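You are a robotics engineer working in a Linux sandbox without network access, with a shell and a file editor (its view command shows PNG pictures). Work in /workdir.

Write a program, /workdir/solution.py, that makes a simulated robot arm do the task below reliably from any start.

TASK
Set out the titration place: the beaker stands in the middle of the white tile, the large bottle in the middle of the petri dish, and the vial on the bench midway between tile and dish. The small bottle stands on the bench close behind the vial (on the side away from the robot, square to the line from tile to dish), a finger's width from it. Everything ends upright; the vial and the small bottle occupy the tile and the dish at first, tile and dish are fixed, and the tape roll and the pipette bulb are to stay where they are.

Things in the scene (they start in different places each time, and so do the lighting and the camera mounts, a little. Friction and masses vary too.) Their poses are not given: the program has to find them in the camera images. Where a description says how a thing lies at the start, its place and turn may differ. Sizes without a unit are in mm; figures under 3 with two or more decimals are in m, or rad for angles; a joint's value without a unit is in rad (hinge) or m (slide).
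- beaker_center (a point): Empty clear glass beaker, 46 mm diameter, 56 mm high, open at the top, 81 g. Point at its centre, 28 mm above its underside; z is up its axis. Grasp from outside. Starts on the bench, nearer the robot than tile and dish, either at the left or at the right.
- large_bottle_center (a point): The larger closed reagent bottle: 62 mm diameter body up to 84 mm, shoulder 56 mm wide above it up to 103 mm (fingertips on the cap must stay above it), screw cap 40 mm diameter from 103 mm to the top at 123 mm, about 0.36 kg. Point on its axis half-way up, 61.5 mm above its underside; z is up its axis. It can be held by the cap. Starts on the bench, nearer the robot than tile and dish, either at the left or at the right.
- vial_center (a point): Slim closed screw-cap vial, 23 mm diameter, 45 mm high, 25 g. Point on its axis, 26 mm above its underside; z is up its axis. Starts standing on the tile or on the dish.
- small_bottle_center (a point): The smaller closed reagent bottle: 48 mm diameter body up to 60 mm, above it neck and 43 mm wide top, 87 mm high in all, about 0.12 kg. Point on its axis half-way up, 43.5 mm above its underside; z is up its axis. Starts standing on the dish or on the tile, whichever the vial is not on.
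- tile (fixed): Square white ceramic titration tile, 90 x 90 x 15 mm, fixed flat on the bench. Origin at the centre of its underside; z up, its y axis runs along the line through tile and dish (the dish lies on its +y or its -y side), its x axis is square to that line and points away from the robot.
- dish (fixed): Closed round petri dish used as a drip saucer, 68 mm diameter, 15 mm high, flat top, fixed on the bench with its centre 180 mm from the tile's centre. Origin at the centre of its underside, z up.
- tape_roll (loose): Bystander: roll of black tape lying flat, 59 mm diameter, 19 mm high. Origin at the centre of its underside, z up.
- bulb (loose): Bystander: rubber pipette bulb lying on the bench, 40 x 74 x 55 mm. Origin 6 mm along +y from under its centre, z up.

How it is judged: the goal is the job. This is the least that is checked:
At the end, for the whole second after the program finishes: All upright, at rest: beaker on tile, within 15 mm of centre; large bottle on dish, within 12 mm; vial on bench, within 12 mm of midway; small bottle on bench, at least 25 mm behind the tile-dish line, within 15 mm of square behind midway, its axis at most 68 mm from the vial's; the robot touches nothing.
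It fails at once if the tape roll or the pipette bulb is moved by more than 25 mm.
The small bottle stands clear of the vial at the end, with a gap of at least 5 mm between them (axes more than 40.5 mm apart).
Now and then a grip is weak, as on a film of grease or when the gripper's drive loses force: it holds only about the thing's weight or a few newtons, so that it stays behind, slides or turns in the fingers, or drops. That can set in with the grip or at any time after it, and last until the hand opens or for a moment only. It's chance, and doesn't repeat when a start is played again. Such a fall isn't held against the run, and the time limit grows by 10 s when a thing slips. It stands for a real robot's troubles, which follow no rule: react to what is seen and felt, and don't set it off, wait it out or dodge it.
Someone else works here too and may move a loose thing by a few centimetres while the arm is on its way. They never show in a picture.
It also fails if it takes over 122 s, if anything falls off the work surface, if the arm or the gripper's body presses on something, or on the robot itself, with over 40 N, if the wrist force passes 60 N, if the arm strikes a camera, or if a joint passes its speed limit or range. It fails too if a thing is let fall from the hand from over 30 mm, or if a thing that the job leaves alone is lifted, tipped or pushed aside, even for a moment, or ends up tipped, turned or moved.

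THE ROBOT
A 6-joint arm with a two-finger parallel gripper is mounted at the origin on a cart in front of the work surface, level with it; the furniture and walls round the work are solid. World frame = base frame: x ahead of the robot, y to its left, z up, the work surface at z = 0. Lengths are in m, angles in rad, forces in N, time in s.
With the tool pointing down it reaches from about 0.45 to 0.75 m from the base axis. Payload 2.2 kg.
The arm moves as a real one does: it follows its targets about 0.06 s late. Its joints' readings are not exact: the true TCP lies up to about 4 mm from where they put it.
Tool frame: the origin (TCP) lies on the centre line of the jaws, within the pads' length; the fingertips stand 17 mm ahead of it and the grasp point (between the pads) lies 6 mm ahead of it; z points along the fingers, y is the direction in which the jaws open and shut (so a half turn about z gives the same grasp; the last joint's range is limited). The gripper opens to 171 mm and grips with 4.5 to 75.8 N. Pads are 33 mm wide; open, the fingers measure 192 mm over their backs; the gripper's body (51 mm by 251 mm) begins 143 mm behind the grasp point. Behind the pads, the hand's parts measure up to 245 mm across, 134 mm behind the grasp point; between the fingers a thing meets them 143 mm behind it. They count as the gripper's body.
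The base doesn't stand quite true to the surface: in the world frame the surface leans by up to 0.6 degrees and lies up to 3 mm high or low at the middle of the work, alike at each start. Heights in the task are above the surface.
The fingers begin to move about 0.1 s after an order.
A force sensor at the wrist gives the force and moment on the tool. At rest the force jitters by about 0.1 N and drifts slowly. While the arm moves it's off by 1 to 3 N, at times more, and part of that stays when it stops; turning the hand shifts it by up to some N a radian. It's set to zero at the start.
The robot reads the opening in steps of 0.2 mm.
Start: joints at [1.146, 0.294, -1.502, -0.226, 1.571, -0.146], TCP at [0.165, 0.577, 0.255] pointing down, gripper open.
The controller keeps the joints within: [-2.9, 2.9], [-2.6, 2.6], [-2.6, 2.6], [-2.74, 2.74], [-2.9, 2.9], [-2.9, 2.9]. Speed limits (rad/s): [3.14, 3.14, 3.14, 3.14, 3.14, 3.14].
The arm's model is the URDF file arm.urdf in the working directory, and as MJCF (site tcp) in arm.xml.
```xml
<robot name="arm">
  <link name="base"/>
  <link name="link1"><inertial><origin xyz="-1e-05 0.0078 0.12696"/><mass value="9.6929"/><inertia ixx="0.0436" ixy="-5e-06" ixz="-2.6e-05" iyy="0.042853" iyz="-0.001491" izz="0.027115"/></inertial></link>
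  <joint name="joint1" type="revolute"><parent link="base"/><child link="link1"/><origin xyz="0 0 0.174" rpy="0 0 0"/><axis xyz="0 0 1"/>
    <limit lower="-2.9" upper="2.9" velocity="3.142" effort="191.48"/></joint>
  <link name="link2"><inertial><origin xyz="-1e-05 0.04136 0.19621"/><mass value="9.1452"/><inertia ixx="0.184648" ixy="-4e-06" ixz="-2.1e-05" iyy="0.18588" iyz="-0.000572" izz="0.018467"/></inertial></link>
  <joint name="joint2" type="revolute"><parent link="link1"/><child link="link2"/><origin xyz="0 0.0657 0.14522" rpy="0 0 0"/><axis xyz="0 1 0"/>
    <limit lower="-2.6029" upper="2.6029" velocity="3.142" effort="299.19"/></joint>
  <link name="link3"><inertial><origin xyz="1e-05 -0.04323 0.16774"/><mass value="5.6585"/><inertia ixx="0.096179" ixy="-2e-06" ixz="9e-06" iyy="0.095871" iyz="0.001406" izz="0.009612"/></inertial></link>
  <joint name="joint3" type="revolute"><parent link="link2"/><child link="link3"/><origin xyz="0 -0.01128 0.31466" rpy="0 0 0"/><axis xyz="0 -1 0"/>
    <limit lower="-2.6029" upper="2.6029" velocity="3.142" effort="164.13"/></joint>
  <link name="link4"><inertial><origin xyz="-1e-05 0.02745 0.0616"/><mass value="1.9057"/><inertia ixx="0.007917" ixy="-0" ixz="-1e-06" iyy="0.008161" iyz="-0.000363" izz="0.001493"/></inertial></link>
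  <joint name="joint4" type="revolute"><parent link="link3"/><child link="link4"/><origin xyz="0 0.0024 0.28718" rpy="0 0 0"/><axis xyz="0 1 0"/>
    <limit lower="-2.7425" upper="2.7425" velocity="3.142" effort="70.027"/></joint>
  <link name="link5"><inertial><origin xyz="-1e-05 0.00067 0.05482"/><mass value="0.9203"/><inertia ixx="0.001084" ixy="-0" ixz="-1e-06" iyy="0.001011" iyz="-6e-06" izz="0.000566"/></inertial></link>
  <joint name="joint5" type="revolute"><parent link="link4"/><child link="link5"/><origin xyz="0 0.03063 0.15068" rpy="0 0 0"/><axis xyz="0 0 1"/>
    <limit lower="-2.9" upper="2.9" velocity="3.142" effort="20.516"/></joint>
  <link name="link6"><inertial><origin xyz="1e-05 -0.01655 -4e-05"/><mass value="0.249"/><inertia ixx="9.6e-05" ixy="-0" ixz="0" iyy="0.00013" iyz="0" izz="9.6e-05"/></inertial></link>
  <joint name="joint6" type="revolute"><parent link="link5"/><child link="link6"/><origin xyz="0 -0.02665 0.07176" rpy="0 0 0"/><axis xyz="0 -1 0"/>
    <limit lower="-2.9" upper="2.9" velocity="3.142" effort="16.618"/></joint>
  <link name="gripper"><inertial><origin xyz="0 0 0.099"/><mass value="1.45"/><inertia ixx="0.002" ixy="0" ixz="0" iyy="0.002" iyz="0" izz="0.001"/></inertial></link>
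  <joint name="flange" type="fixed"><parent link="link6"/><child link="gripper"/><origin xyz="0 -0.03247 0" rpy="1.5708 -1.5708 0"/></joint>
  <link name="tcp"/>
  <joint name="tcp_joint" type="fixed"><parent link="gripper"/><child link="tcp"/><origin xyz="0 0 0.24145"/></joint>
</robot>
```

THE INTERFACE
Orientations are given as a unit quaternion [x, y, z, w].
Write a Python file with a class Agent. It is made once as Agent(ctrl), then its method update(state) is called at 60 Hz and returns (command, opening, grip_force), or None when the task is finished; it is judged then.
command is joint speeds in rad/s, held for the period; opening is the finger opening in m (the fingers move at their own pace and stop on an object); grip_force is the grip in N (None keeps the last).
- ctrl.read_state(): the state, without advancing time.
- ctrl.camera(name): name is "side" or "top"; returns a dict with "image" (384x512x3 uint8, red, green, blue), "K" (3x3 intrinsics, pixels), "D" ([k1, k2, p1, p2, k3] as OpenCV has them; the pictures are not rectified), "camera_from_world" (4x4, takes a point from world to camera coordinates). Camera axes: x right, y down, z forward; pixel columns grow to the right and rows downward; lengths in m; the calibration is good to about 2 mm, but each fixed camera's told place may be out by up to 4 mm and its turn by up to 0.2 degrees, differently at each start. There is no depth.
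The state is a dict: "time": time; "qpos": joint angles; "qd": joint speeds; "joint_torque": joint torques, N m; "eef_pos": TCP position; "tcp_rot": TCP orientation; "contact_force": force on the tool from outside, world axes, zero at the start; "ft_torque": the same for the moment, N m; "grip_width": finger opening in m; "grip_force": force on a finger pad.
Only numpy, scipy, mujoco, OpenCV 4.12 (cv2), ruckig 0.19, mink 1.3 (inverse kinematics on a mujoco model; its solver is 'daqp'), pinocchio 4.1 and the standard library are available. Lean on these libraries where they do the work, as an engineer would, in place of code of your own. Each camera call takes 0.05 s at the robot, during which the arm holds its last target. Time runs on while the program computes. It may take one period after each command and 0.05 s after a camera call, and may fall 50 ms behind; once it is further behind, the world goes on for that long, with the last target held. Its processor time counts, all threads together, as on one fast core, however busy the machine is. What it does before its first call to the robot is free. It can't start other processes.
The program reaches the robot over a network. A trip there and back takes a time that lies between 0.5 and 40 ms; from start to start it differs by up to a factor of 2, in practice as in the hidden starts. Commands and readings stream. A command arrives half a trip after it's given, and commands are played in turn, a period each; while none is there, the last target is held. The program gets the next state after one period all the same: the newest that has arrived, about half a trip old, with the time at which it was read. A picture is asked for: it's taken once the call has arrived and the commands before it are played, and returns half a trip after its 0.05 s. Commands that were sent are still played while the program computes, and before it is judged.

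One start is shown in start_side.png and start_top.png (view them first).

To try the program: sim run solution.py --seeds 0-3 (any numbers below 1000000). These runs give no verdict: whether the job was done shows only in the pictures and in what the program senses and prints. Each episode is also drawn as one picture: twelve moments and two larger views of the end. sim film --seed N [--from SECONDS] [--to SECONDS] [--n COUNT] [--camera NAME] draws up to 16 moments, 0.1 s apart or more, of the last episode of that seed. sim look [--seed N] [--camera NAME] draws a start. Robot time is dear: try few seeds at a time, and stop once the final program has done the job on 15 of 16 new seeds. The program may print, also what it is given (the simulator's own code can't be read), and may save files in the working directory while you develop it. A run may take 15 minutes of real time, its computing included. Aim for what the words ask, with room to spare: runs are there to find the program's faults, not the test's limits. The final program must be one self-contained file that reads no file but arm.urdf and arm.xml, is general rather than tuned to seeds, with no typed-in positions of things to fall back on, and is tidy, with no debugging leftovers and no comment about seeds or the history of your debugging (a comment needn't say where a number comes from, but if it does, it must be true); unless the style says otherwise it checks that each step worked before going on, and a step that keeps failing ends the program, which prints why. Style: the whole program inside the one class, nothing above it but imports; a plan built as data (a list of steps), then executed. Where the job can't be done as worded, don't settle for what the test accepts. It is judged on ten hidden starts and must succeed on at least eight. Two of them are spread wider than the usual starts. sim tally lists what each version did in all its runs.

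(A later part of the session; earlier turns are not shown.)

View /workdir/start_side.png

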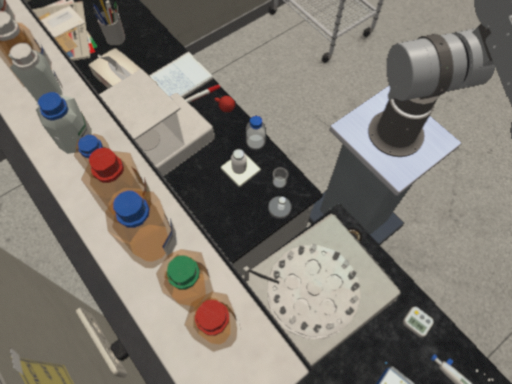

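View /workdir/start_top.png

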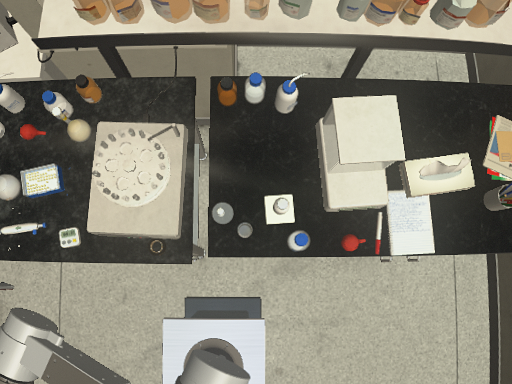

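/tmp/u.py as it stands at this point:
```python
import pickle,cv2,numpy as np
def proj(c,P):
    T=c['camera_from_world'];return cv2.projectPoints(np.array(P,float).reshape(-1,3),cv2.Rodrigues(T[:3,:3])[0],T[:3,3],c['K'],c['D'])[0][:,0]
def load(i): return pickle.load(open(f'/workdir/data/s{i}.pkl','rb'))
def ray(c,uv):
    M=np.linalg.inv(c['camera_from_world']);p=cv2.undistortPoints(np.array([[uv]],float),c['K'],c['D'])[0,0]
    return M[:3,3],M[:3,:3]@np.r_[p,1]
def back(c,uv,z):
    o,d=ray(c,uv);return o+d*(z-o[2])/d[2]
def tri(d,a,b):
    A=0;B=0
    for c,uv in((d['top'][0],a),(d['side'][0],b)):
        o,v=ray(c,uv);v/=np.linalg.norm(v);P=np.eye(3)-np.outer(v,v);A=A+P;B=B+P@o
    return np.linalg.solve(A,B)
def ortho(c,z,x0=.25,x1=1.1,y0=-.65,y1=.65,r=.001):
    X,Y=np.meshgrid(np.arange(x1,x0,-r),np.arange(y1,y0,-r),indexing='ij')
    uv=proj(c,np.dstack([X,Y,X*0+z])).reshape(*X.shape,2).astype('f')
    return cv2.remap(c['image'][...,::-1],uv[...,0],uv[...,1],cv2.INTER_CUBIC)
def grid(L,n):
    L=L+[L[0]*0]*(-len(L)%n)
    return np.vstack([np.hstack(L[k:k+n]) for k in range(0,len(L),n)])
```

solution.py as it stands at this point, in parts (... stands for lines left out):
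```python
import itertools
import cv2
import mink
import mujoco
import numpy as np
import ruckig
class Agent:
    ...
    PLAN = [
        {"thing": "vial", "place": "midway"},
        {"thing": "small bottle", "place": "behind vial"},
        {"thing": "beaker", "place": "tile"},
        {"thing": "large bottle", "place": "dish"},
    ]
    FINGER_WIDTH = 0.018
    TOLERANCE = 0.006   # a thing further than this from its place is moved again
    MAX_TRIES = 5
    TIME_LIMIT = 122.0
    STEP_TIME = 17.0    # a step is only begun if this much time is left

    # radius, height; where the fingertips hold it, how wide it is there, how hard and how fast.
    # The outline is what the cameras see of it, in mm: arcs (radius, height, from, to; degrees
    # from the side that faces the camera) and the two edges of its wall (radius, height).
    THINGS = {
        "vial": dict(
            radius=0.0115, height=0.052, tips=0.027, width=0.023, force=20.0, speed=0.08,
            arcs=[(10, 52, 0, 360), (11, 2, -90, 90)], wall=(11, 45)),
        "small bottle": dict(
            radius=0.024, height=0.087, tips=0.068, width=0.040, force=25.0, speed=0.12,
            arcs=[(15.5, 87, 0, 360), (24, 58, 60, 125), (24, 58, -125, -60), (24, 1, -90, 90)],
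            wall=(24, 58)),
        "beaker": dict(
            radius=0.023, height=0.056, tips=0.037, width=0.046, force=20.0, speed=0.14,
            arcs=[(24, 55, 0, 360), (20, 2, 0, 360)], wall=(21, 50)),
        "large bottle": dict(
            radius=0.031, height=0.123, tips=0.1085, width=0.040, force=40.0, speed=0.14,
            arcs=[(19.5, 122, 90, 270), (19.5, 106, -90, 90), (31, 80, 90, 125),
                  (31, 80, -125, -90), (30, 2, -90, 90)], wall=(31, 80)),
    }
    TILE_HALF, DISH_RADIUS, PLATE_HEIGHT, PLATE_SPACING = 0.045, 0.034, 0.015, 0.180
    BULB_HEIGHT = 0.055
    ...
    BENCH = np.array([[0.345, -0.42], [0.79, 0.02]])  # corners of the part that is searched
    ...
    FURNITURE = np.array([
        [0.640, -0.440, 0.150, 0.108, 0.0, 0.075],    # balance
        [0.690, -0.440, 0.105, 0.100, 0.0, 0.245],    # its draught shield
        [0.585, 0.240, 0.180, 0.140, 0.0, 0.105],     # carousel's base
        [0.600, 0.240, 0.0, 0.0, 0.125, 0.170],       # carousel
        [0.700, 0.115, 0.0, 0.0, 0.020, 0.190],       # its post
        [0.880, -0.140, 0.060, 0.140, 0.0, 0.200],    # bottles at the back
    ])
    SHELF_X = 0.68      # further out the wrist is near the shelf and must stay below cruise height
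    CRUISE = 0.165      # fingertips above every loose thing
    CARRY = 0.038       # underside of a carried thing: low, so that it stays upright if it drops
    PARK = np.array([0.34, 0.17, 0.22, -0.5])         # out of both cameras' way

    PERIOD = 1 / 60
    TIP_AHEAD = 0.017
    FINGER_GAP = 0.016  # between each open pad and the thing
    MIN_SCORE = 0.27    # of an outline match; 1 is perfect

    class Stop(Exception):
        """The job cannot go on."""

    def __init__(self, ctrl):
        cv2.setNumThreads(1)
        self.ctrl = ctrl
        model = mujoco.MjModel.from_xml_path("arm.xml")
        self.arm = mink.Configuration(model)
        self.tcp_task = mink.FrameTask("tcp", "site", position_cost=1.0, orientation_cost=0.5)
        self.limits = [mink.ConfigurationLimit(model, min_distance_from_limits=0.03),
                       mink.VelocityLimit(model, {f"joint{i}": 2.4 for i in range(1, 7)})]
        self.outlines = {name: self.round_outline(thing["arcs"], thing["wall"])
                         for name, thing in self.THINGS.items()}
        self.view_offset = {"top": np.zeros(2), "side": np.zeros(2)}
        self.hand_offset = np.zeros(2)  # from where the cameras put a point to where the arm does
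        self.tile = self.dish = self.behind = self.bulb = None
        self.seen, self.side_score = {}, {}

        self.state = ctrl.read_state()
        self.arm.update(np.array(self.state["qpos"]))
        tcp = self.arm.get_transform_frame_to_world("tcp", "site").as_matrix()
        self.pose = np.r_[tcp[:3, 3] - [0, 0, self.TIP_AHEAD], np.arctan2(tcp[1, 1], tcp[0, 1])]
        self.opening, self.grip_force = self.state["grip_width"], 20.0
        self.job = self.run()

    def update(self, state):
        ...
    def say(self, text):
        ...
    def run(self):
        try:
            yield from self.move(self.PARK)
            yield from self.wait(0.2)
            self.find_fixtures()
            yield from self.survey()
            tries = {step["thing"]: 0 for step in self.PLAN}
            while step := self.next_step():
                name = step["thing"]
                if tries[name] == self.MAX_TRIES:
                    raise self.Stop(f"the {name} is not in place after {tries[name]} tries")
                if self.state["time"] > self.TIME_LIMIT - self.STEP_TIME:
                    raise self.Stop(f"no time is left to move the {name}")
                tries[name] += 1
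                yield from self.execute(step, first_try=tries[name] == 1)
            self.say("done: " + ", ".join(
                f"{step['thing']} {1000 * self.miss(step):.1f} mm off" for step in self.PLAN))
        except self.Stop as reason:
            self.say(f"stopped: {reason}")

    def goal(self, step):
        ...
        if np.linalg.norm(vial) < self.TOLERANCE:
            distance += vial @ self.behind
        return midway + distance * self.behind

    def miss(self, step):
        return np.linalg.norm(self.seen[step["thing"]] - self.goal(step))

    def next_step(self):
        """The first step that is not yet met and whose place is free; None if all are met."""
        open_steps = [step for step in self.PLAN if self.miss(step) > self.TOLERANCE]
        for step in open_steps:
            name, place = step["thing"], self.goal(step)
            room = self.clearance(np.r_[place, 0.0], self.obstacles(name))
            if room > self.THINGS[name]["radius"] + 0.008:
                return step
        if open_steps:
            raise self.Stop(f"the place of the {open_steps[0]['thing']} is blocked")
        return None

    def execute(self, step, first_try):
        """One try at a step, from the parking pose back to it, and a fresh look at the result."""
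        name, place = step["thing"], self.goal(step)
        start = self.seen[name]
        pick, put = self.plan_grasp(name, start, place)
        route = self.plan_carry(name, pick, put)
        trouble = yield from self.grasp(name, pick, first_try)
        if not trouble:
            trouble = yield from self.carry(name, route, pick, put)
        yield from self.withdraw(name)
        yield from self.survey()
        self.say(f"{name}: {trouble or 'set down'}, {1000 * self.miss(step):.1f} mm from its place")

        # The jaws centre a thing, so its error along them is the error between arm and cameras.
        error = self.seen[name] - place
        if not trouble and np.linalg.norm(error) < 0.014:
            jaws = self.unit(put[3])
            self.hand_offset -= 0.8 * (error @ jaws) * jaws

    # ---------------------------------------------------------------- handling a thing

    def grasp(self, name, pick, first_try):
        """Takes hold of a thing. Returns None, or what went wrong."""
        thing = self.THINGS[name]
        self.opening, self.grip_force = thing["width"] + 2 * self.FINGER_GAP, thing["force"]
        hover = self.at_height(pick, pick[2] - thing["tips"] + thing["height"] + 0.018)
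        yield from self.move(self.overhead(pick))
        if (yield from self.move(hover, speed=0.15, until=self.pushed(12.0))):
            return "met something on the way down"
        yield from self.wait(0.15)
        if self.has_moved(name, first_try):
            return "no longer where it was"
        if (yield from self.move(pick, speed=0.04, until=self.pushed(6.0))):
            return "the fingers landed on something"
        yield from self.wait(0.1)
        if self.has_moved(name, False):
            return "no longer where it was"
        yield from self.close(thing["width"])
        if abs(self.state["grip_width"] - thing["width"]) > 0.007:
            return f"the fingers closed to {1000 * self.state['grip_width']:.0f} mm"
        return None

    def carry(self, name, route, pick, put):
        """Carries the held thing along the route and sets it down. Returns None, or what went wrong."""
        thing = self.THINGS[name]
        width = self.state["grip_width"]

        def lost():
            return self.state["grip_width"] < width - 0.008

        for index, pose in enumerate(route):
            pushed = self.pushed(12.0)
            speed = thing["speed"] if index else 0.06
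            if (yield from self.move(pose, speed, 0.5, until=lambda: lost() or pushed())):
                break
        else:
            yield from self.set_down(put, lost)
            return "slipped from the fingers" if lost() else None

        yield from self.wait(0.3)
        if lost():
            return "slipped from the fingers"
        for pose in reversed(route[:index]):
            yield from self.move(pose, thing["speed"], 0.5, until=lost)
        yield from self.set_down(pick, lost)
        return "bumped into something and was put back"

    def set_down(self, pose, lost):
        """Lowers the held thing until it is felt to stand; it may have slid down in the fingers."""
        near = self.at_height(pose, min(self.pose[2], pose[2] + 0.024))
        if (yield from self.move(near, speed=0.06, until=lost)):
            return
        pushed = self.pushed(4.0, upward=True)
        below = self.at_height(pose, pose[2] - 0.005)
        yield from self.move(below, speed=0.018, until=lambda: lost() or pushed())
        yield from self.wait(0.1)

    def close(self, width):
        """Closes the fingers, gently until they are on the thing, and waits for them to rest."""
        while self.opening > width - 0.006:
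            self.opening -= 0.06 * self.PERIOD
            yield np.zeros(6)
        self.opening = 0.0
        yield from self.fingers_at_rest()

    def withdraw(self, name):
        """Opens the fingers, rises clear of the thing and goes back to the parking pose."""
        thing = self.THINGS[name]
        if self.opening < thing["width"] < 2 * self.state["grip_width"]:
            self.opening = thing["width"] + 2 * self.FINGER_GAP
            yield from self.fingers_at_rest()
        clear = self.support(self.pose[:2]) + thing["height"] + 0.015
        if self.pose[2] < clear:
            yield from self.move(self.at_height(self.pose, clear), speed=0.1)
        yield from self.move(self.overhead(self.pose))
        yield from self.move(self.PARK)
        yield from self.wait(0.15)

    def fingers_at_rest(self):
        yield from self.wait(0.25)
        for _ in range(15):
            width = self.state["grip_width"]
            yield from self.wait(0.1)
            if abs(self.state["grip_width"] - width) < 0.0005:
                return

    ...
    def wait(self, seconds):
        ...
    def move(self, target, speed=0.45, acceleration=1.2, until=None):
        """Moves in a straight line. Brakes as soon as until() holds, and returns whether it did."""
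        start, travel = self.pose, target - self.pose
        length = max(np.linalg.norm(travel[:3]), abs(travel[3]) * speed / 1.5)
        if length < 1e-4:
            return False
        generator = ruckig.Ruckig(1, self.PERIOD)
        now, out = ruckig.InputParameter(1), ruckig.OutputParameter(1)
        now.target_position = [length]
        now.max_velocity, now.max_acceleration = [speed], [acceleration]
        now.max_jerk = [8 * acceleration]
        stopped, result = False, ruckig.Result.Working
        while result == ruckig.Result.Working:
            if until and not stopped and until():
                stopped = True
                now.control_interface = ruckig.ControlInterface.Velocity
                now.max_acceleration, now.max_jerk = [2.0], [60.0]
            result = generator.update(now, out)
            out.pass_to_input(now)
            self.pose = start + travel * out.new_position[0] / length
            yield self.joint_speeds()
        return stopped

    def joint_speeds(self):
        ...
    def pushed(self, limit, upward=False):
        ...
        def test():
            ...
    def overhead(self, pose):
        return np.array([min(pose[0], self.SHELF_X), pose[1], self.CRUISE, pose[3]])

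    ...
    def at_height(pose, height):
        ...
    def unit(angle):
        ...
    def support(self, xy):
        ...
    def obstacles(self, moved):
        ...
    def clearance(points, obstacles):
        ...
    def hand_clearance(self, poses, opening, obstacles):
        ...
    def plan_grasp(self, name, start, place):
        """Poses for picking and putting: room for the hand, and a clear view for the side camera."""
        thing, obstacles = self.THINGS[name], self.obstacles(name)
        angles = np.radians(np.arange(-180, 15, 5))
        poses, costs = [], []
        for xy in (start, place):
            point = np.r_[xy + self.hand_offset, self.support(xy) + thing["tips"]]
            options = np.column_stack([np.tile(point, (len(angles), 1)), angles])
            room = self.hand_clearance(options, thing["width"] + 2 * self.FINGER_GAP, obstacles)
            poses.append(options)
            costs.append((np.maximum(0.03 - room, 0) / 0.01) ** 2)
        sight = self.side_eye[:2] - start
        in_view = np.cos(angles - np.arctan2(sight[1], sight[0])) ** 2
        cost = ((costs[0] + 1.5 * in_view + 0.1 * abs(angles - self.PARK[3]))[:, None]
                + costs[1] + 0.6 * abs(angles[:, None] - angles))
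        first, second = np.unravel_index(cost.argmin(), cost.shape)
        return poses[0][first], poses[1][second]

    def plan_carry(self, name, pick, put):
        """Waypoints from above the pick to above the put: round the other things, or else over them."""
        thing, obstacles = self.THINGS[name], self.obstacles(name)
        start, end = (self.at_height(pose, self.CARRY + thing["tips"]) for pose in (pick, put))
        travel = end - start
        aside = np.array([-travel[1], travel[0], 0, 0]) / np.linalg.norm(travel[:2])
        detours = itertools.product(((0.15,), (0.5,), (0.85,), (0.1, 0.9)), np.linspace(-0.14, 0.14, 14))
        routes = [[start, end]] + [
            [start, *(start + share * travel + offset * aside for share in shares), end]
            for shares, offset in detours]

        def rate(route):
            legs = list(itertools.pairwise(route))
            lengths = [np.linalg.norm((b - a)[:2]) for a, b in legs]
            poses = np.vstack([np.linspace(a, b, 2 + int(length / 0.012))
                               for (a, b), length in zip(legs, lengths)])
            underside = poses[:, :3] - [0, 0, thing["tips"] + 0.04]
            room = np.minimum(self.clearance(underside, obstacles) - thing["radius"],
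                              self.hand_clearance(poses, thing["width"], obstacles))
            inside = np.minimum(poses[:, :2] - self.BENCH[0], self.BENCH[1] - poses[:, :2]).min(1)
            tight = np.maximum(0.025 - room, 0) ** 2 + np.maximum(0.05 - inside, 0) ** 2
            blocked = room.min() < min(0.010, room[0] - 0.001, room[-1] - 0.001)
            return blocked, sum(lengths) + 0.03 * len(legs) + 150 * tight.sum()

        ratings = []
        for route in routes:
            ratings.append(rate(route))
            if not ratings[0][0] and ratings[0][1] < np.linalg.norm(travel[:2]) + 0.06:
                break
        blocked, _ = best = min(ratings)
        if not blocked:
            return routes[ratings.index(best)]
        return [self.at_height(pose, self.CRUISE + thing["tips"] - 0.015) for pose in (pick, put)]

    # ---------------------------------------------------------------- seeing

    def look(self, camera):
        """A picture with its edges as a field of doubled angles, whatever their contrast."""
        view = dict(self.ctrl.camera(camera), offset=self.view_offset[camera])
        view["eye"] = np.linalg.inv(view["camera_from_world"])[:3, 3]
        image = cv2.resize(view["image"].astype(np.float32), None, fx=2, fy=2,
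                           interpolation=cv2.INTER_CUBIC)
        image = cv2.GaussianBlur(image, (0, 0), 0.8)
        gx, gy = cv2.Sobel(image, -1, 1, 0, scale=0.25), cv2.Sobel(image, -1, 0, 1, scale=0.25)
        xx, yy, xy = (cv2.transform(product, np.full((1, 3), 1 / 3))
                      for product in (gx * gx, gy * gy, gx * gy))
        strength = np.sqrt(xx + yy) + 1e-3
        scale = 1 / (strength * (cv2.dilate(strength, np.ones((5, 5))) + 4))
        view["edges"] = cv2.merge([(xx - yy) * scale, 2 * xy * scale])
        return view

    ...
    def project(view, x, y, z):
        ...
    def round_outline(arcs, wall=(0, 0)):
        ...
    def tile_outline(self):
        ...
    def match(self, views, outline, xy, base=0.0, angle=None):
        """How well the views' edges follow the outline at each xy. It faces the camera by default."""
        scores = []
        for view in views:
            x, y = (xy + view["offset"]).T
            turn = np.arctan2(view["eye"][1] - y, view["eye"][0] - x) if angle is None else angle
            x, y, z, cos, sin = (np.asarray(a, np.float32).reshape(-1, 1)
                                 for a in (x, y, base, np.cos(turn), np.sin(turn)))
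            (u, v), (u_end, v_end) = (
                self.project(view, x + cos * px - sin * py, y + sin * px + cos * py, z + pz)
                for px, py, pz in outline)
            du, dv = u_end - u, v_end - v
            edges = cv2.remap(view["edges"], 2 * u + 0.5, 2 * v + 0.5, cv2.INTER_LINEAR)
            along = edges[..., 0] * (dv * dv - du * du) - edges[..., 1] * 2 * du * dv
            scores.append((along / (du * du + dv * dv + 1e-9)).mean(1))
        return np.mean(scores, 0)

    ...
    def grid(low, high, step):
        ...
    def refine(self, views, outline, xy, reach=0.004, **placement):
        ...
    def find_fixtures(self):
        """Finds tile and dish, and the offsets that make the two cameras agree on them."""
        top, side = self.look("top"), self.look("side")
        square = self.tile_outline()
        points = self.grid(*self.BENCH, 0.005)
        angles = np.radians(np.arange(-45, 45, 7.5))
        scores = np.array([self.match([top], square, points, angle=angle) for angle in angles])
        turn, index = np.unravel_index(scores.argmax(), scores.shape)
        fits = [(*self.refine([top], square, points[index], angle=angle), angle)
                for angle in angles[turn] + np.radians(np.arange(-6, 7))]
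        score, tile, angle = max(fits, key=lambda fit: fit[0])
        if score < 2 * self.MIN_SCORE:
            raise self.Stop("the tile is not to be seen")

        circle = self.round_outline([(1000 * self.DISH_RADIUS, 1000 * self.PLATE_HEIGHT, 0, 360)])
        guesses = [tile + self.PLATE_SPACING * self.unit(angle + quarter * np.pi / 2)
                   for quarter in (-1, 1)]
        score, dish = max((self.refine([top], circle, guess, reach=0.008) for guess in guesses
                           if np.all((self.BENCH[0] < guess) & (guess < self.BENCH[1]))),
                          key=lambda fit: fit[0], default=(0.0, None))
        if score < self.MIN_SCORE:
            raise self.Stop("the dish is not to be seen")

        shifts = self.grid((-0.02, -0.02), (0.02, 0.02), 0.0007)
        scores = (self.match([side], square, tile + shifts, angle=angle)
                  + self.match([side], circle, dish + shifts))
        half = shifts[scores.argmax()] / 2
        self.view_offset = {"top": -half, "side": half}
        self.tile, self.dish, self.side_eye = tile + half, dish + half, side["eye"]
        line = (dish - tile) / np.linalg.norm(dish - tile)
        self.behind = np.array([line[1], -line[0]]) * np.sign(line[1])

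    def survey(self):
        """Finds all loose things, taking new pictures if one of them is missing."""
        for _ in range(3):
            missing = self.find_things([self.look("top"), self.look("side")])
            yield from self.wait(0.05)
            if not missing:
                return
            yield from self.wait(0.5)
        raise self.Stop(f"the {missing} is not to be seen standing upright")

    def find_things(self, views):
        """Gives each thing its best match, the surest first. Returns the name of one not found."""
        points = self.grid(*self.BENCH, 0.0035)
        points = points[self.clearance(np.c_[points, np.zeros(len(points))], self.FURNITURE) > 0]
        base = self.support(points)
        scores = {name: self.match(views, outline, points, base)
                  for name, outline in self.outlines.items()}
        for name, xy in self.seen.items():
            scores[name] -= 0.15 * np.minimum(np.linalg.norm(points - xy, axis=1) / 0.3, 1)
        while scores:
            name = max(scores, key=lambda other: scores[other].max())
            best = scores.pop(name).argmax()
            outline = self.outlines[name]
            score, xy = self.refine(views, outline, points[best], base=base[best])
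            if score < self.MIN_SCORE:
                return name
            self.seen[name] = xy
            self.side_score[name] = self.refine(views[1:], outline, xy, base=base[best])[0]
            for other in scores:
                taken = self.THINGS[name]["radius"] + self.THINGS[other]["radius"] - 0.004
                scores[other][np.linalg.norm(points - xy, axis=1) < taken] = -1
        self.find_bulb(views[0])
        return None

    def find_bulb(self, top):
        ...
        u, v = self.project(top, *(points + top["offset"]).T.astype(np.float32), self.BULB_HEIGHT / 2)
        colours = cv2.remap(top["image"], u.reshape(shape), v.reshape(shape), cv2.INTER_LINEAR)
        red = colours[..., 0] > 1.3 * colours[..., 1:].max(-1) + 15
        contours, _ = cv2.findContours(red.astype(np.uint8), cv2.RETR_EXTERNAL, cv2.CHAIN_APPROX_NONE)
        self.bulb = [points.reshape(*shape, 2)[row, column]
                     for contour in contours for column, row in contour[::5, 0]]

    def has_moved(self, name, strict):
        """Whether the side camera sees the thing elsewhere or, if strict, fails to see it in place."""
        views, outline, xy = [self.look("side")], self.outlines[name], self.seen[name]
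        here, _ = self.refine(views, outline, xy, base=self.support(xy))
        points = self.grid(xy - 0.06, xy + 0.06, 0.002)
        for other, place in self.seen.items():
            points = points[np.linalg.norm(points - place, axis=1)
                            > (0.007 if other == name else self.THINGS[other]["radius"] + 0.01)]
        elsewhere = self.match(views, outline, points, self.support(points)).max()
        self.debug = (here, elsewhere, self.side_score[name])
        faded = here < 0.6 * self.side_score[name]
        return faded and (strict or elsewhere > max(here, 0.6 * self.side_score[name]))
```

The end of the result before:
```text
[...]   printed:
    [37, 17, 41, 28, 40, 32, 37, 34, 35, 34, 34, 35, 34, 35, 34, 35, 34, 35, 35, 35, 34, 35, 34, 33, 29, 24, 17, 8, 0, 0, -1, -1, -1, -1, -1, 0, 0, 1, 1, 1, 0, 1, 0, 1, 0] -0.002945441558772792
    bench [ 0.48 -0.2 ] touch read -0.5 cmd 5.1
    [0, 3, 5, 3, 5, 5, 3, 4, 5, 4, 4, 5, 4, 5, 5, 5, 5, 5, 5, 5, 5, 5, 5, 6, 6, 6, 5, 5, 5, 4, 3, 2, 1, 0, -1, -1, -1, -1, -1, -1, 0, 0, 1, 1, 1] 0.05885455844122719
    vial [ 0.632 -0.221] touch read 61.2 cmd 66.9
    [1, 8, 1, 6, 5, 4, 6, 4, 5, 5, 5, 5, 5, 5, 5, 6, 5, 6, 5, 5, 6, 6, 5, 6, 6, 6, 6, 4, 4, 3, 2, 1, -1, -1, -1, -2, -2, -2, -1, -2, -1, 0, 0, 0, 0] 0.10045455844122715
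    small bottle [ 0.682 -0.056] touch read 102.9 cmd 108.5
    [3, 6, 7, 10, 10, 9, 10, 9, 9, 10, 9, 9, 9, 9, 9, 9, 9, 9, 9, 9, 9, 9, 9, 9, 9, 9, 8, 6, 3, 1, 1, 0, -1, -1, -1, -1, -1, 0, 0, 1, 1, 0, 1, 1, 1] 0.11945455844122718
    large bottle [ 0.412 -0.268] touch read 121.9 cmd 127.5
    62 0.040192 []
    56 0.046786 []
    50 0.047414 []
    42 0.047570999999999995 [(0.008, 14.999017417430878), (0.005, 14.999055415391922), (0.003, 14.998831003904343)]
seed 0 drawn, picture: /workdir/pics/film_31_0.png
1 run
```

```bash
cd /workdir; python - <<'E'
s=open('solution.py').read()
def R(a,b):
    global s
    assert s.count(a)==1,(s.count(a),a)
    s=s.replace(a,b)
def B(a,z,b):
    global s
    i=s.index(a);j=s.index(z,i) if z else len(s);s=s[:i]+b+s[j:]
R("height=0.052, tips=0.027, width=0.023, force=20.0","height=0.045, tips=0.027, width=0.023, force=15.0")
R("tips=0.068, width=0.040, force=25.0, speed=0.12","tips=0.043, width=0.048, force=20.0, speed=0.09")
R("""    STEP_TIME = 17.0    # a step is only begun if this much time is left
""","""    SLIP_TIME = 10.0    # added to the limit when a thing slips
    STEP_TIME = 15.0    # a step is only begun if this much time is left
""")
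B("    SHELF_X =","    PARK =","""    SHELF_EDGE = (0.77, 0.53)   # x and z of the front of the shelf above the bench
    CRUISE = 0.165              # fingertips above every loose thing
    CRUISE_REACH = 0.68         # further out, the wrist would come near the shelf at that height
    # Underside of a carried thing: the lowest that is free, so that it stays upright if it drops.
    CARRY_HEIGHTS = (0.038, 0.085, 0.155)
""")
R("0.22, -0.5])         # out","0.22, -0.5])   # out")
R("self.SHELF_X","self.CRUISE_REACH")
R("""    MIN_SCORE = 0.27 ""","""    SQUEEZE = 0.004     # the fingers are told to close this far past the thing
    MIN_SCORE = 0.27 """)
R("""        self.seen, self.side_score = {}, {}
""","""        self.side_eye = None
        self.seen, self.side_score = {}, {}
        self.deadline = self.TIME_LIMIT
""")
B("            while step := self.next_step():","            self.say(\"done","""            while choice := self.next_step():
                name = choice[0]["thing"]
                if tries[name] == self.MAX_TRIES:
                    raise self.Stop(f"the {name} is not in place after {tries[name]} tries")
                if self.state["time"] > self.deadline - self.STEP_TIME:
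                    raise self.Stop(f"no time is left to move the {name}")
                tries[name] += 1
                yield from self.execute(*choice, first_try=tries[name] == 1)
""")
B("    def next_step","        # The jaws centre",'''    def next_step(self):
        """Of the steps not yet met whose place is free, the first with the lowest carry.

        Returns (step, pick, put, route), or None if all steps are met.
        """
        open_steps = [step for step in self.PLAN if self.miss(step) > self.TOLERANCE]
        if not open_steps:
            return None
        for height, step in itertools.product(self.CARRY_HEIGHTS, open_steps):
            name, place = step["thing"], self.goal(step)
            room = self.clearance(np.r_[place, 0.0], self.obstacles(name))
            if room > self.THINGS[name]["radius"] + 0.008:
                pick, put = self.plan_grasp(name, self.seen[name], place)
                if route := self.plan_carry(name, pick, put, height):
                    return step, pick, put, route
        raise self.Stop(f"the {open_steps[0]['thing']} has no free way to its place")

    def execute(self, step, pick, put, route, first_try):
        """One try at a step, from the parking pose back to it, and a fresh look at the result."""
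        name, place = step["thing"], self.goal(step)
        trouble = yield from self.grasp(name, pick, first_try)
        if not trouble:
            trouble = yield from self.carry(name, route, pick, put)
            self.seen[name] = self.pose[:2] - self.hand_offset
        yield from self.withdraw(name)
        yield from self.survey()
        self.say(f"{name}: {trouble or 'set down'}, {1000 * self.miss(step):.1f} mm from its place")

''')
B("    def grasp(","    def fingers_at_rest",'''    def grasp(self, name, pick, first_try):
        """Takes hold of a thing. Returns None, or what went wrong."""
        thing = self.THINGS[name]
        self.opening, self.grip_force = thing["width"] + 2 * self.FINGER_GAP, thing["force"]
        hover = self.at_height(pick, pick[2] - thing["tips"] + thing["height"] + 0.02)
        yield from self.move(self.overhead(pick))
        if (yield from self.move(hover, speed=0.15, until=self.pushed(12.0))):
            return "met something on the way down"
        yield from self.wait(0.1)
        if self.has_moved(self.look("side"), name, must_see=first_try):
            return "no longer where it was"
        if (yield from self.move(pick, speed=0.04, acceleration=0.5, until=self.pushed(6.0))):
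            return "the fingers landed on something"
        view = self.look("side")
        for other in self.seen if first_try else [name]:
            if self.has_moved(view, other):
                return f"the {other} has been moved"

        while self.opening > thing["width"] - 0.008:
            self.opening -= 0.06 * self.PERIOD
            yield np.zeros(6)
        yield from self.fingers_at_rest()
        width = self.state["grip_width"]
        if abs(width - thing["width"]) > 0.005:
            return f"the fingers closed to {1000 * width:.0f} mm"
        self.opening = width - self.SQUEEZE
        return None

    def lost(self):
        """Whether the fingers have closed in where the thing was."""
        return self.state["grip_width"] < self.opening + 0.3 * self.SQUEEZE

    def carry(self, name, route, pick, put):
        """Carries the held thing along the route and sets it down. Returns None, or what went wrong."""
        speed, trouble = self.THINGS[name]["speed"], None
        for index, pose in enumerate(route):
            pushed = self.pushed(12.0)
            if (yield from self.move(pose, speed, 0.4, until=lambda: self.lost() or pushed())):
                yield from self.wait(0.2)
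                for earlier in reversed(route[:index]):
                    yield from self.move(earlier, speed, 0.4, until=self.lost)
                put, trouble = pick, "met something and was put back"
                break
        yield from self.set_down(put)
        if self.lost():
            self.deadline += self.SLIP_TIME
            return "slipped from the fingers"
        return trouble

    def set_down(self, pose):
        """Lowers the held thing until it is felt to stand; it may have slid down in the fingers."""
        near = self.at_height(pose, min(self.pose[2], pose[2] + 0.024))
        yield from self.move(near, speed=0.08, acceleration=0.4, until=self.lost)
        pushed = self.pushed(4.0, upward=True)
        below = self.at_height(pose, pose[2] - 0.005)
        yield from self.move(below, speed=0.02, acceleration=0.4, until=lambda: self.lost() or pushed())
        yield from self.wait(0.1)

    def withdraw(self, name):
        """Opens the fingers, rises clear of the thing and goes back to the parking pose."""
        thing = self.THINGS[name]
        if self.opening < thing["width"] + self.FINGER_GAP:
            self.opening = thing["width"] + 2 * self.FINGER_GAP
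            yield from self.fingers_at_rest()
        clear = self.support(self.pose[:2]) + thing["height"] + 0.015
        if self.pose[2] < clear:
            yield from self.move(self.at_height(self.pose, clear), speed=0.12, acceleration=0.5)
        yield from self.move(self.overhead(self.pose))
        yield from self.move(self.PARK)
        yield from self.wait(0.15)

''')
R("""        if length < 1e-4:
            return False
""","""        if until and until():
            return True
        if length < 1e-4:
            return False
""")
R("""    def plan_carry(self, name, pick, put):
        \"\"\"Waypoints from above the pick to above the put: round the other things, or else over them.\"\"\"""","""    def plan_carry(self, name, pick, put, height):
        \"\"\"Waypoints from above the pick to above the put, round the other things; None if blocked.\"\"\"""")
R("self.CARRY + thing","height + thing")
R('thing["tips"] + 0.04]','thing["tips"]]')
B("        ratings = []","    # ---------------------------------------------------------------- seeing","""        ratings = [rate(route) for route in routes]
        blocked, _ = best = min(ratings)
        return None if blocked else routes[ratings.index(best)]

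""")
R("""        view["edges"] = cv2.merge([(xx - yy) * scale, 2 * xy * scale])
""","""
        visible = np.ones_like(scale)
        x, z = self.SHELF_EDGE
        y = np.linspace(-0.5, 0.3, 9)
        shelf = self.project(view, np.repeat([x, x + 0.1], len(y)), np.r_[y, y[::-1]], z)
        cv2.fillPoly(visible, [(2 * np.column_stack(shelf)).astype(np.int32)], 0)
        view["edges"] = cv2.merge([(xx - yy) * scale * visible, 2 * xy * scale * visible, visible])
""")
R("""        \"\"\"A picture with its edges as a field of doubled angles, whatever their contrast.\"\"\"""","""        \"\"\"A picture and its edges, as doubled angles whatever their contrast, outside the shelf.\"\"\"""")
R("        scores = []\n        for view in views:","        total = visible = 0.0\n        for view in views:")
R("""            scores.append((along / (du * du + dv * dv + 1e-9)).mean(1))
        return np.mean(scores, 0)""","""            total += (along / (du * du + dv * dv + 1e-9)).mean(1)
            visible += edges[..., 2].mean(1)
        return total / np.maximum(visible, 0.6 * len(views))""")
R("""            missing = self.find_things([self.look("top"), self.look("side")])
            yield from self.wait(0.05)
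""","""            missing = self.find_things([self.look("top"), self.look("side")])
            yield from self.wait(0.05)
""")
R("""        for name, xy in self.seen.items():
            scores[name] -= 0.15 * np.minimum(np.linalg.norm(points - xy, axis=1) / 0.3, 1)
""","""        for name, xy in self.seen.items():  # a thing is likelier near where it was left
            scores[name] -= np.minimum(np.linalg.norm(points - xy, axis=1), 0.15)
""")
B("    def has_moved",None,'''    def has_moved(self, view, name, must_see=False):
        """Whether the side view shows the thing elsewhere or, with must_see, not in its place."""
        outline, xy, before = self.outlines[name], self.seen[name], self.side_score[name]
        here, _ = self.refine([view], outline, xy, reach=0.003, base=self.support(xy))
        if here > 0.85 * before:
            return False
        points = self.grid(xy - 0.06, xy + 0.06, 0.002)
        for other, place in self.seen.items():
            apart = 0.007 if other == name else self.THINGS[other]["radius"] + 0.01
            points = points[np.linalg.norm(points - place, axis=1) > apart]
        elsewhere = self.match([view], outline, points, self.support(points)).max()
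        return must_see or elsewhere > max(here + 0.05, 0.85 * before, 0.4)
''')
open('solution.py','w').write(s)

w=open('wrap.txt').read()
i=w.index("    def has_moved");j=w.index("    def find_things")
w=w[:i]+w[j:]
i=w.index("    def plan_carry");j=w.index("    def say")
w=w[:i]+'''    def execute(s,st,a,b,r,first_try):
        s.info=f'   yaw {np.degrees(a[3]):.0f} {np.degrees(b[3]):.0f} route {len(r)} z {r[0][2]-s.THINGS[st["thing"]]["tips"]:.3f} off {np.round(s.hand_offset*1000,1)}'
        yield from super().execute(st,a,b,r,first_try)
    def set_down(s,p):
        w=s.state['grip_width']
        yield from super().set_down(p); s.say(s.info+f' down dz {1000*(s.pose[2]-p[2]):.1f} w {w*1000:.1f} F {np.round(s.state["contact_force"],1)}')
'''+w[j:]
open('wrap.txt','w').write(w)
E
cat > /tmp/rep.py <<'E'
import sys;sys.path.insert(0,'/workdir')
from u import *
from solution import Agent
class C:
    def camera(s,n):return s.d[n]
    def read_state(s):return dict(time=0,qpos=[1.146,.294,-1.502,-.22,1.571,-.146],grip_width=.17,contact_force=np.zeros(3))
for r in sys.argv[1:]:
    log,pics,ev=pickle.load(open(f'/workdir/data/r{r}.pkl','rb'));c=C();c.d={p[1]:p[2] for p in pics[:2]};a=Agent(c);a.find_fixtures();k=2
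    while k<len(pics):
        if pics[k][1]=='top':
            c.d={p[1]:p[2] for p in pics[k:k+2]};V=[a.look('top'),a.look('side')];a.seen={};m=a.find_things(V);s=''
            pts=a.grid(*a.BENCH,.0035);pts=pts[a.clearance(np.c_[pts,pts[:,0]*0],a.FURNITURE)>0]
            for n,xy in a.seen.items():
                sc=a.match(V,a.outlines[n],pts,a.support(pts));d=np.linalg.norm(pts-xy,axis=1);free=d>.012
                for o,q in a.seen.items():
                    if o!=n: free&=np.linalg.norm(pts-q,axis=1)>a.THINGS[n]['radius']+a.THINGS[o]['radius']-.004
                s+=' %s%s %.2f/%.2f/%.2f'%(n[:2],(xy*1000).round().astype(int),sc[d<.004].max(),sc[free].max(),sc[d>.012].max())
            print(r,'%.1f'%pics[k][0],m,s);k+=2
        else:
            c.d={'side':pics[k][2]};v=a.look('side');f=[n for n in a.seen if a.has_moved(v,n)];k+=1
            if f:print('     moved',pics[k-1][0],f)
E
OMP_NUM_THREADS=1 python /tmp/rep.py 0 1 2 3 4
```

```text
0 1.7 None  la[ 412 -268] 0.71/0.25/0.25 be[450 -67] 0.67/0.31/0.33 vi[ 632 -221] 0.66/0.30/0.30 sm[682 -56] 0.55/0.25/0.41
0 15.2 None  vi[ 656 -137] 0.77/0.28/0.28 la[ 412 -268] 0.71/0.25/0.25 be[450 -67] 0.67/0.31/0.33 sm[682 -56] 0.55/0.25/0.41
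0 28.0 None  vi[ 656 -137] 0.77/0.22/0.23 la[ 412 -268] 0.71/0.25/0.25 be[450 -67] 0.66/0.31/0.48 sm[ 707 -148] 0.62/0.24/0.41
0 40.7 None  vi[ 656 -137] 0.77/0.21/0.24 la[ 412 -268] 0.71/0.25/0.25 sm[ 707 -148] 0.62/0.25/0.40 be[680 -50] 0.37/0.31/0.48
0 53.1 None  vi[ 656 -137] 0.77/0.23/0.24 la[ 632 -222] 0.66/0.27/0.27 sm[ 707 -148] 0.62/0.24/0.36 be[680 -50] 0.37/0.31/0.48
1 1.7 None  la[ 409 -155] 0.69/0.28/0.33 be[ 400 -270] 0.58/0.30/0.42 sm[572 -53] 0.52/0.25/0.46 vi[ 621 -232] 0.38/0.21/0.23
1 15.3 None  vi[ 593 -133] 0.75/0.24/0.24 la[ 409 -155] 0.69/0.29/0.33 be[ 400 -270] 0.58/0.30/0.41 sm[572 -53] 0.52/0.25/0.46
1 27.9 None  vi[ 592 -133] 0.74/0.23/0.25 la[ 409 -155] 0.69/0.29/0.29 sm[ 645 -120] 0.68/0.27/0.47 be[ 400 -270] 0.58/0.30/0.45
1 41.8 None  vi[ 592 -133] 0.74/0.25/0.25 la[ 409 -155] 0.68/0.29/0.29 sm[ 645 -120] 0.68/0.24/0.46 be[ 613 -223] 0.35/0.30/0.45
1 53.5 None  vi[ 592 -133] 0.74/0.24/0.24 sm[ 645 -120] 0.68/0.24/0.37 la[570 -47] 0.64/0.27/0.27 be[ 613 -223] 0.35/0.30/0.45
2 1.7 None  la[447 -77] 0.71/0.28/0.30 be[ 404 -164] 0.62/0.19/0.43 sm[ 539 -220] 0.52/0.33/0.44 vi[587 -36] 0.39/0.18/0.23
2 15.1 None  vi[ 566 -132] 0.73/0.25/0.25 la[447 -77] 0.73/0.29/0.30 be[ 420 -173] 0.58/0.18/0.43 sm[ 539 -220] 0.52/0.34/0.45
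2 28.0 None  vi[ 566 -132] 0.73/0.24/0.27 la[447 -77] 0.72/0.31/0.31 sm[ 617 -142] 0.65/0.21/0.44 be[ 420 -173] 0.58/0.19/0.48
2 44.5 None  vi[ 566 -132] 0.73/0.24/0.27 la[447 -77] 0.72/0.30/0.30 sm[ 617 -142] 0.64/0.20/0.44 be[585 -49] 0.38/0.19/0.48
2 56.1 None  vi[ 566 -132] 0.73/0.26/0.27 la[ 541 -220] 0.68/0.33/0.33 sm[ 617 -142] 0.64/0.19/0.38 be[585 -49] 0.38/0.18/0.48
3 1.7 None  la[453 -16] 0.62/0.29/0.29 be[ 477 -233] 0.58/0.29/0.42 sm[681 -33] 0.53/0.27/0.38 vi[ 620 -220] 0.49/0.22/0.25
3 15.5 None  vi[ 656 -119] 0.75/0.22/0.25 la[453 -16] 0.62/0.30/0.30 be[ 477 -233] 0.58/0.28/0.42 sm[681 -33] 0.52/0.26/0.38
3 23.9 None  vi[ 656 -119] 0.74/0.22/0.25 la[453 -16] 0.62/0.30/0.30 be[ 477 -233] 0.58/0.29/0.42 sm[676 -30] 0.50/0.24/0.38
3 36.1 None  vi[ 656 -119] 0.75/0.23/0.25 la[453 -16] 0.62/0.30/0.30 be[ 477 -233] 0.58/0.28/0.42 sm[ 708 -131] 0.54/0.25/0.38
3 48.9 None  vi[ 656 -119] 0.74/0.25/0.26 la[453 -16] 0.62/0.31/0.31 sm[ 708 -131] 0.54/0.24/0.38 be[ 634 -208] 0.37/0.27/0.42
3 61.2 None  vi[ 656 -119] 0.74/0.21/0.25 la[676 -32] 0.62/0.26/0.26 sm[ 708 -131] 0.54/0.24/0.35 be[ 634 -208] 0.37/0.29/0.39
4 1.7 None  la[ 433 -284] 0.72/0.31/0.36 be[ 471 -116] 0.67/0.30/0.38 sm[ 667 -252] 0.61/0.27/0.40 vi[652 -59] 0.36/0.22/0.22
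4 15.2 None  vi[ 663 -160] 0.72/0.27/0.27 la[ 433 -284] 0.72/0.32/0.36 be[458 -95] 0.62/0.31/0.38 sm[ 667 -252] 0.62/0.27/0.40
4 28.6 None  la[ 433 -284] 0.72/0.32/0.32 vi[ 663 -160] 0.72/0.24/0.24 be[458 -95] 0.62/0.30/0.36 sm[ 719 -156] 0.54/0.27/0.40
4 41.2 None  la[ 433 -284] 0.72/0.32/0.32 vi[ 663 -160] 0.72/0.25/0.25 sm[ 719 -156] 0.54/0.27/0.39 be[657 -68] 0.41/0.30/0.36
4 53.9 None  vi[ 663 -160] 0.72/0.26/0.26 la[ 664 -246] 0.62/0.22/0.22 sm[ 719 -156] 0.54/0.26/0.30 be[657 -68] 0.41/0.31/0.36
```

```bash
cd /workdir; python - <<'E'
s=open('solution.py').read()
def R(a,b):
    global s
    assert s.count(a)==1,(s.count(a),a)
    s=s.replace(a,b)
R("    MIN_SCORE = 0.27    # of an outline match; 1 is perfect","    # Least score of an outline match (1 is perfect): against the dark bench, and on tile or dish.\n    CLEAR_MATCH, FAINT_MATCH = 0.35, 0.22")
R("2 * self.MIN_SCORE","self.CLEAR_MATCH")
R("""self.MIN_SCORE:
            raise""","""self.CLEAR_MATCH:
            raise""")
R("score < self.MIN_SCORE:","score < (self.FAINT_MATCH if base[best] else self.CLEAR_MATCH):")
open('solution.py','w').write(s)
E
cat solution.py wrap.txt > dev.py; time sim run dev.py --seeds 5-12 | grep -v "drawn"
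```

```text
seed 5: ran (67.0 s, 2.86 s of it while the program computed)
  peaks (forces smoothed over 0.04 s; joint_speed as a share of its limit): {'wrist_N': 8.86, 'joint_speed': 0.47}
  printed:
    data/r8.pkl
       1.7 s     seen None 0.63s la[ 451 -289]0.76 be[465 -34]0.68 vi[661 -39]0.67 sm[ 631 -215]0.62
      11.5 s     yaw -30 -30 route 2 z 0.038 off [0. 0.] down dz -2.1 w 22.1 F [-0.8  0.7  8.9]
      15.2 s     seen None 0.65s 
      15.8 s  vial: set down, 1.4 mm from its place
      25.9 s     yaw -35 -70 route 3 z 0.038 off [-0.8  0.5] down dz -1.8 w 47.6 F [0.7 0.1 7.4]
      29.8 s     seen None 0.63s 
      30.4 s  small bottle: set down, 1.4 mm from its place
      39.1 s     yaw -35 -35 route 2 z 0.038 off [-0.7  0.2] down dz 0.2 w 44.6 F [-0.2  0.6  8.3]
      42.9 s     seen None 0.72s 
      43.5 s  beaker: set down, 1.6 mm from its place
      48.8 s     yaw -45 -45 route 3 z 0.038 off [-1.6  0.8] down dz 34.4 w 33.9 F [ 1.3 -0.1 -0.1]
      51.5 s     seen None 0.62s la[ 447 -284]0.77
      52.1 s  large bottle: slipped from the fingers, 323.5 mm from its place
      61.9 s     yaw -25 -25 route 3 z 0.038 off [-1.6  0.8] down dz -1.1 w 38.2 F [-2.5  0.3  7.5]
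      65.1 s     seen None 0.77s 
      65.7 s  large bottle: set down, 0.8 mm from its place
      65.7 s  done: vial 1.4 mm off, small bottle 1.4 mm off, beaker 1.6 mm off, large bottle 0.8 mm off
seed 6: ran (55.21 s, 2.02 s of it while the program computed)
  peaks (forces smoothed over 0.04 s; joint_speed as a share of its limit): {'wrist_N': 9.71, 'joint_speed': 0.41}
  printed:
    data/r6.pkl
       1.7 s     seen None 0.66s la[ 416 -217]0.73 be[417 -72]0.62 vi[ 580 -247]0.67 sm[587 -58]0.61
      11.6 s     yaw -15 -15 route 2 z 0.038 off [0. 0.] down dz -2.5 w 22.3 F [-1.8  0.6  9.7]
      15.2 s     seen None 0.74s vi[ 587 -154]0.80
      15.8 s  vial: set down, 2.3 mm from its place
      25.6 s     yaw -45 -65 route 3 z 0.038 off [-1.8  0.5] down dz -1.1 w 47.6 F [ 0.4 -2.1  8.2]
      29.4 s     seen None 0.65s 
      29.9 s  small bottle: set down, 1.6 mm from its place
      38.1 s     yaw -35 -25 route 2 z 0.038 off [-1.2 -0.6] down dz -0.1 w 44.6 F [-0.6  0.1  8.7]
      41.5 s     seen None 0.67s 
      42.0 s  beaker: set down, 1.1 mm from its place
      50.0 s     yaw -30 -20 route 2 z 0.038 off [-2.  -0.3] down dz -0.1 w 38.2 F [-2.2  1.6  6.4]
      53.4 s     seen None 0.65s 
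      53.9 s  large bottle: set down, 1.0 mm from its place
      53.9 s  done: vial 2.7 mm off, small bottle 1.7 mm off, beaker 1.1 mm off, large bottle 1.0 mm off
seed 7: ran (56.12 s, 2.42 s of it while the program computed)
  peaks (forces smoothed over 0.04 s; joint_speed as a share of its limit): {'wrist_N': 9.03, 'joint_speed': 0.47}
  printed:
    data/r7.pkl
       1.7 s     seen None 0.79s la[ 431 -261]0.74 vi[ 615 -232]0.66 be[ 505 -139]0.63 sm[637 -54]0.57
      11.7 s     yaw -25 -25 route 2 z 0.038 off [0. 0.] down dz -2.5 w 22.1 F [-1.1  0.1  9.2]
      15.4 s     seen None 0.69s 
      16.0 s  vial: set down, 0.6 mm from its place
      25.8 s     yaw -40 -70 route 3 z 0.038 off [-0.5  0.2] down dz -1.1 w 47.6 F [-1.8 -2.   6.4]
      29.6 s     seen None 0.65s 
      30.2 s  small bottle: set down, 1.7 mm from its place
      38.6 s     yaw -30 -30 route 2 z 0.038 off [-0.1 -0.7] down dz -0.8 w 44.6 F [-0.8 -0.5  7.3]
      42.1 s     seen None 0.63s 
      42.7 s  beaker: set down, 0.6 mm from its place
      50.9 s     yaw -25 -25 route 2 z 0.038 off [-0.5 -0.5] down dz -0.5 w 38.0 F [-2.1  0.5  6.2]
      54.2 s     seen None 0.61s 
      54.8 s  large bottle: set down, 0.8 mm from its place
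      54.8 s  done: vial 0.6 mm off, small bottle 1.5 mm off, beaker 0.6 mm off, large bottle 0.8 mm off
seed 8: ran (64.84 s, 2.69 s of it while the program computed)
  peaks (forces smoothed over 0.04 s; joint_speed as a share of its limit): {'wrist_N': 10.79, 'joint_speed': 0.48}; upsets: ['beaker was moved 16 mm at 31.2 s']
  printed:
    data/r5.pkl
       1.7 s     seen None 0.69s la[ 497 -167]0.68 be[ 447 -252]0.49 sm[ 661 -252]0.70 vi[649 -87]0.55
      11.1 s     yaw -30 -30 route 2 z 0.038 off [0. 0.] down dz -2.1 w 22.1 F [-2.6  1.7  9.2]
      14.9 s     seen None 0.71s vi[ 652 -162]0.80
      15.5 s  vial: set down, 2.4 mm from its place
      25.7 s     yaw -15 -60 route 3 z 0.038 off [-1.7  1. ] down dz -2.1 w 47.6 F [-4.1  4.3  7.4]
      29.5 s     seen None 0.56s sm[ 707 -152]0.00
      30.1 s  small bottle: set down, 2.3 mm from its place
      34.9 s     seen None 0.58s be[ 456 -238]0.48
      35.6 s  beaker: no longer where it was, 244.4 mm from its place
      47.1 s     yaw -40 -40 route 4 z 0.038 off [-2.1  1.7] down dz -1.8 w 44.7 F [-3.4  2.3 11. ]
      50.7 s     seen None 0.66s 
      51.3 s  beaker: set down, 1.4 mm from its place
      59.3 s     yaw -25 -15 route 2 z 0.038 off [-2.5  2.1] down dz 0.2 w 37.7 F [-1.2  1.1  4.9]
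      62.8 s     seen None 0.76s la[ 663 -248]0.66
      63.5 s  large bottle: set down, 2.3 mm from its place
      63.5 s  done: vial 2.4 mm off, small bottle 2.3 mm off, beaker 1.4 mm off, large bottle 2.3 mm off
seed 9: ran (56.86 s, 2.49 s of it while the program computed)
  peaks (forces smoothed over 0.04 s; joint_speed as a share of its limit): {'wrist_N': 8.84, 'joint_speed': 0.4}; upsets: ['beaker was moved 22 mm at 4.2 s']
  printed:
    data/r10.pkl
       1.7 s     seen None 0.78s la[430 -48]0.74 be[ 455 -146]0.65 sm[ 586 -267]0.61 vi[569 -71]0.59
      11.4 s     yaw -35 -35 route 2 z 0.038 off [0. 0.] down dz -1.5 w 22.1 F [-1.6 -0.5  8.7]
      15.0 s     seen None 0.68s be[ 436 -157]0.63 vi[ 580 -175]0.80
      15.8 s  vial: set down, 3.9 mm from its place
      25.9 s     yaw -10 -55 route 3 z 0.038 off [-1.9  1.3] down dz -2.1 w 47.6 F [-3.1 -0.9  8.6]
      29.7 s     seen None 0.75s 
      30.4 s  small bottle: set down, 0.7 mm from its place
      38.7 s     yaw -40 -45 route 2 z 0.038 off [-1.8  1.2] down dz -0.8 w 44.7 F [-1.9 -0.8  8.6]
      42.1 s     seen None 0.71s 
      42.7 s  beaker: set down, 1.8 mm from its place
      51.6 s     yaw -35 -10 route 3 z 0.038 off [-2.3  1.7] down dz 0.5 w 38.0 F [-1.7  1.2  4.7]
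      55.0 s     seen None 0.67s la[ 593 -265]0.66
      55.5 s  large bottle: set down, 2.7 mm from its place
      55.5 s  done: vial 3.9 mm off, small bottle 1.1 mm off, beaker 2.2 mm off, large bottle 2.7 mm off
seed 10: ran (56.56 s, 2.6 s of it while the program computed)
  peaks (forces smoothed over 0.04 s; joint_speed as a share of its limit): {'wrist_N': 11.23, 'joint_speed': 0.4}
  printed:
    data/r9.pkl
       1.7 s     seen None 0.57s la[ 450 -220]0.71 vi[608 -35]0.66 be[ 474 -121]0.60 sm[ 574 -202]0.68
      11.1 s     yaw -30 -30 route 2 z 0.038 off [0. 0.] down dz -2.1 w 22.3 F [-1.4  1.1  9.9]
      14.7 s     seen None 0.70s 
      15.5 s  vial: set down, 1.2 mm from its place
      25.4 s     yaw -40 -75 route 3 z 0.038 off [-0.3  0.2] down dz -4.6 w 47.6 F [-0.7  2.3 11.3]
      29.2 s     seen None 0.71s sm[ 642 -125]0.69
      29.8 s  small bottle: set down, 2.5 mm from its place
      37.9 s     yaw -35 -35 route 2 z 0.038 off [ 0.1 -1.6] down dz -0.8 w 44.6 F [-1.   1.1  9. ]
      41.6 s     seen None 0.64s 
      42.2 s  beaker: set down, 0.8 mm from its place
      51.5 s     yaw -35 -35 route 3 z 0.038 off [-0.4 -1.2] down dz -1.5 w 38.0 F [-2.2  1.   7.6]
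      54.5 s     seen None 0.63s 
      55.2 s  large bottle: set down, 1.2 mm from its place
      55.2 s  done: vial 1.2 mm off, small bottle 2.5 mm off, beaker 0.8 mm off, large bottle 1.2 mm off
seed 11: ran (58.92 s, 2.38 s of it while the program computed)
  peaks (forces smoothed over 0.04 s; joint_speed as a share of its limit): {'wrist_N': 7.95, 'joint_speed': 0.48}
  printed:
    data/r11.pkl
       1.7 s     seen None 0.71s la[ 399 -295]0.65 be[567 -46]0.62 sm[677 -74]0.58 vi[ 616 -245]0.35
      11.5 s     yaw -15 -15 route 2 z 0.038 off [0. 0.] down dz -0.8 w 22.1 F [-1.3  0.3  7.8]
      15.2 s     seen None 0.80s vi[ 650 -159]0.77
      15.9 s  vial: set down, 2.3 mm from its place
      25.7 s     yaw -40 -80 route 3 z 0.038 off [-1.6  0.4] down dz -1.5 w 47.6 F [-3.3  2.2  6.7]
      29.6 s     seen None 0.71s 
      30.2 s  small bottle: set down, 1.2 mm from its place
      39.4 s     yaw -25 -15 route 3 z 0.038 off [-1.6  0.6] down dz -0.5 w 44.7 F [-1.2  0.5  6.7]
      43.1 s     seen None 0.66s 
      43.8 s  beaker: set down, 0.8 mm from its place
      53.8 s     yaw -35 -35 route 3 z 0.038 off [-1.   0.4] down dz -0.5 w 38.2 F [-2.7  0.7  4.1]
      57.0 s     seen None 0.64s 
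      57.6 s  large bottle: set down, 0.2 mm from its place
      57.6 s  done: vial 2.3 mm off, small bottle 1.2 mm off, beaker 0.5 mm off, large bottle 0.2 mm off
seed 12: ran (54.79 s, 2.25 s of it while the program computed)
  peaks (forces smoothed over 0.04 s; joint_speed as a share of its limit): {'wrist_N': 10.29, 'joint_speed': 0.41}
  printed:
    data/r12.pkl
       1.7 s     seen None 0.64s la[ 406 -287]0.69 be[ 454 -112]0.63 sm[ 542 -239]0.63 vi[571 -52]0.58
      11.2 s     yaw -35 -35 route 2 z 0.038 off [0. 0.] down dz -1.8 w 22.1 F [-2.   1.3 10.1]
      14.8 s     seen None 0.69s vi[ 556 -152]0.81
      15.5 s  vial: set down, 2.2 mm from its place
      25.2 s     yaw -20 -75 route 3 z 0.038 off [-0.8  0.5] down dz -1.8 w 47.6 F [-2.2  2.6  9.2]
      28.9 s     seen None 0.65s 
      29.5 s  small bottle: set down, 0.9 mm from its place
      37.6 s     yaw -30 -30 route 2 z 0.038 off [-0.6 -0.2] down dz -0.8 w 44.7 F [-1.8  1.   8.8]
      41.0 s     seen None 0.68s 
      41.5 s  beaker: set down, 1.3 mm from its place
      49.5 s     yaw -25 -20 route 2 z 0.038 off [-1.4  0.3] down dz -1.1 w 37.7 F [-2.8  2.   8.1]
      52.8 s     seen None 0.74s 
      53.5 s  large bottle: set down, 0.9 mm from its place
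      53.5 s  done: vial 2.2 mm off, small bottle 0.8 mm off, beaker 1.1 mm off, large bottle 0.9 mm off
8 run

real	2m31.665s
user	0m0.038s
sys	0m0.004s
```

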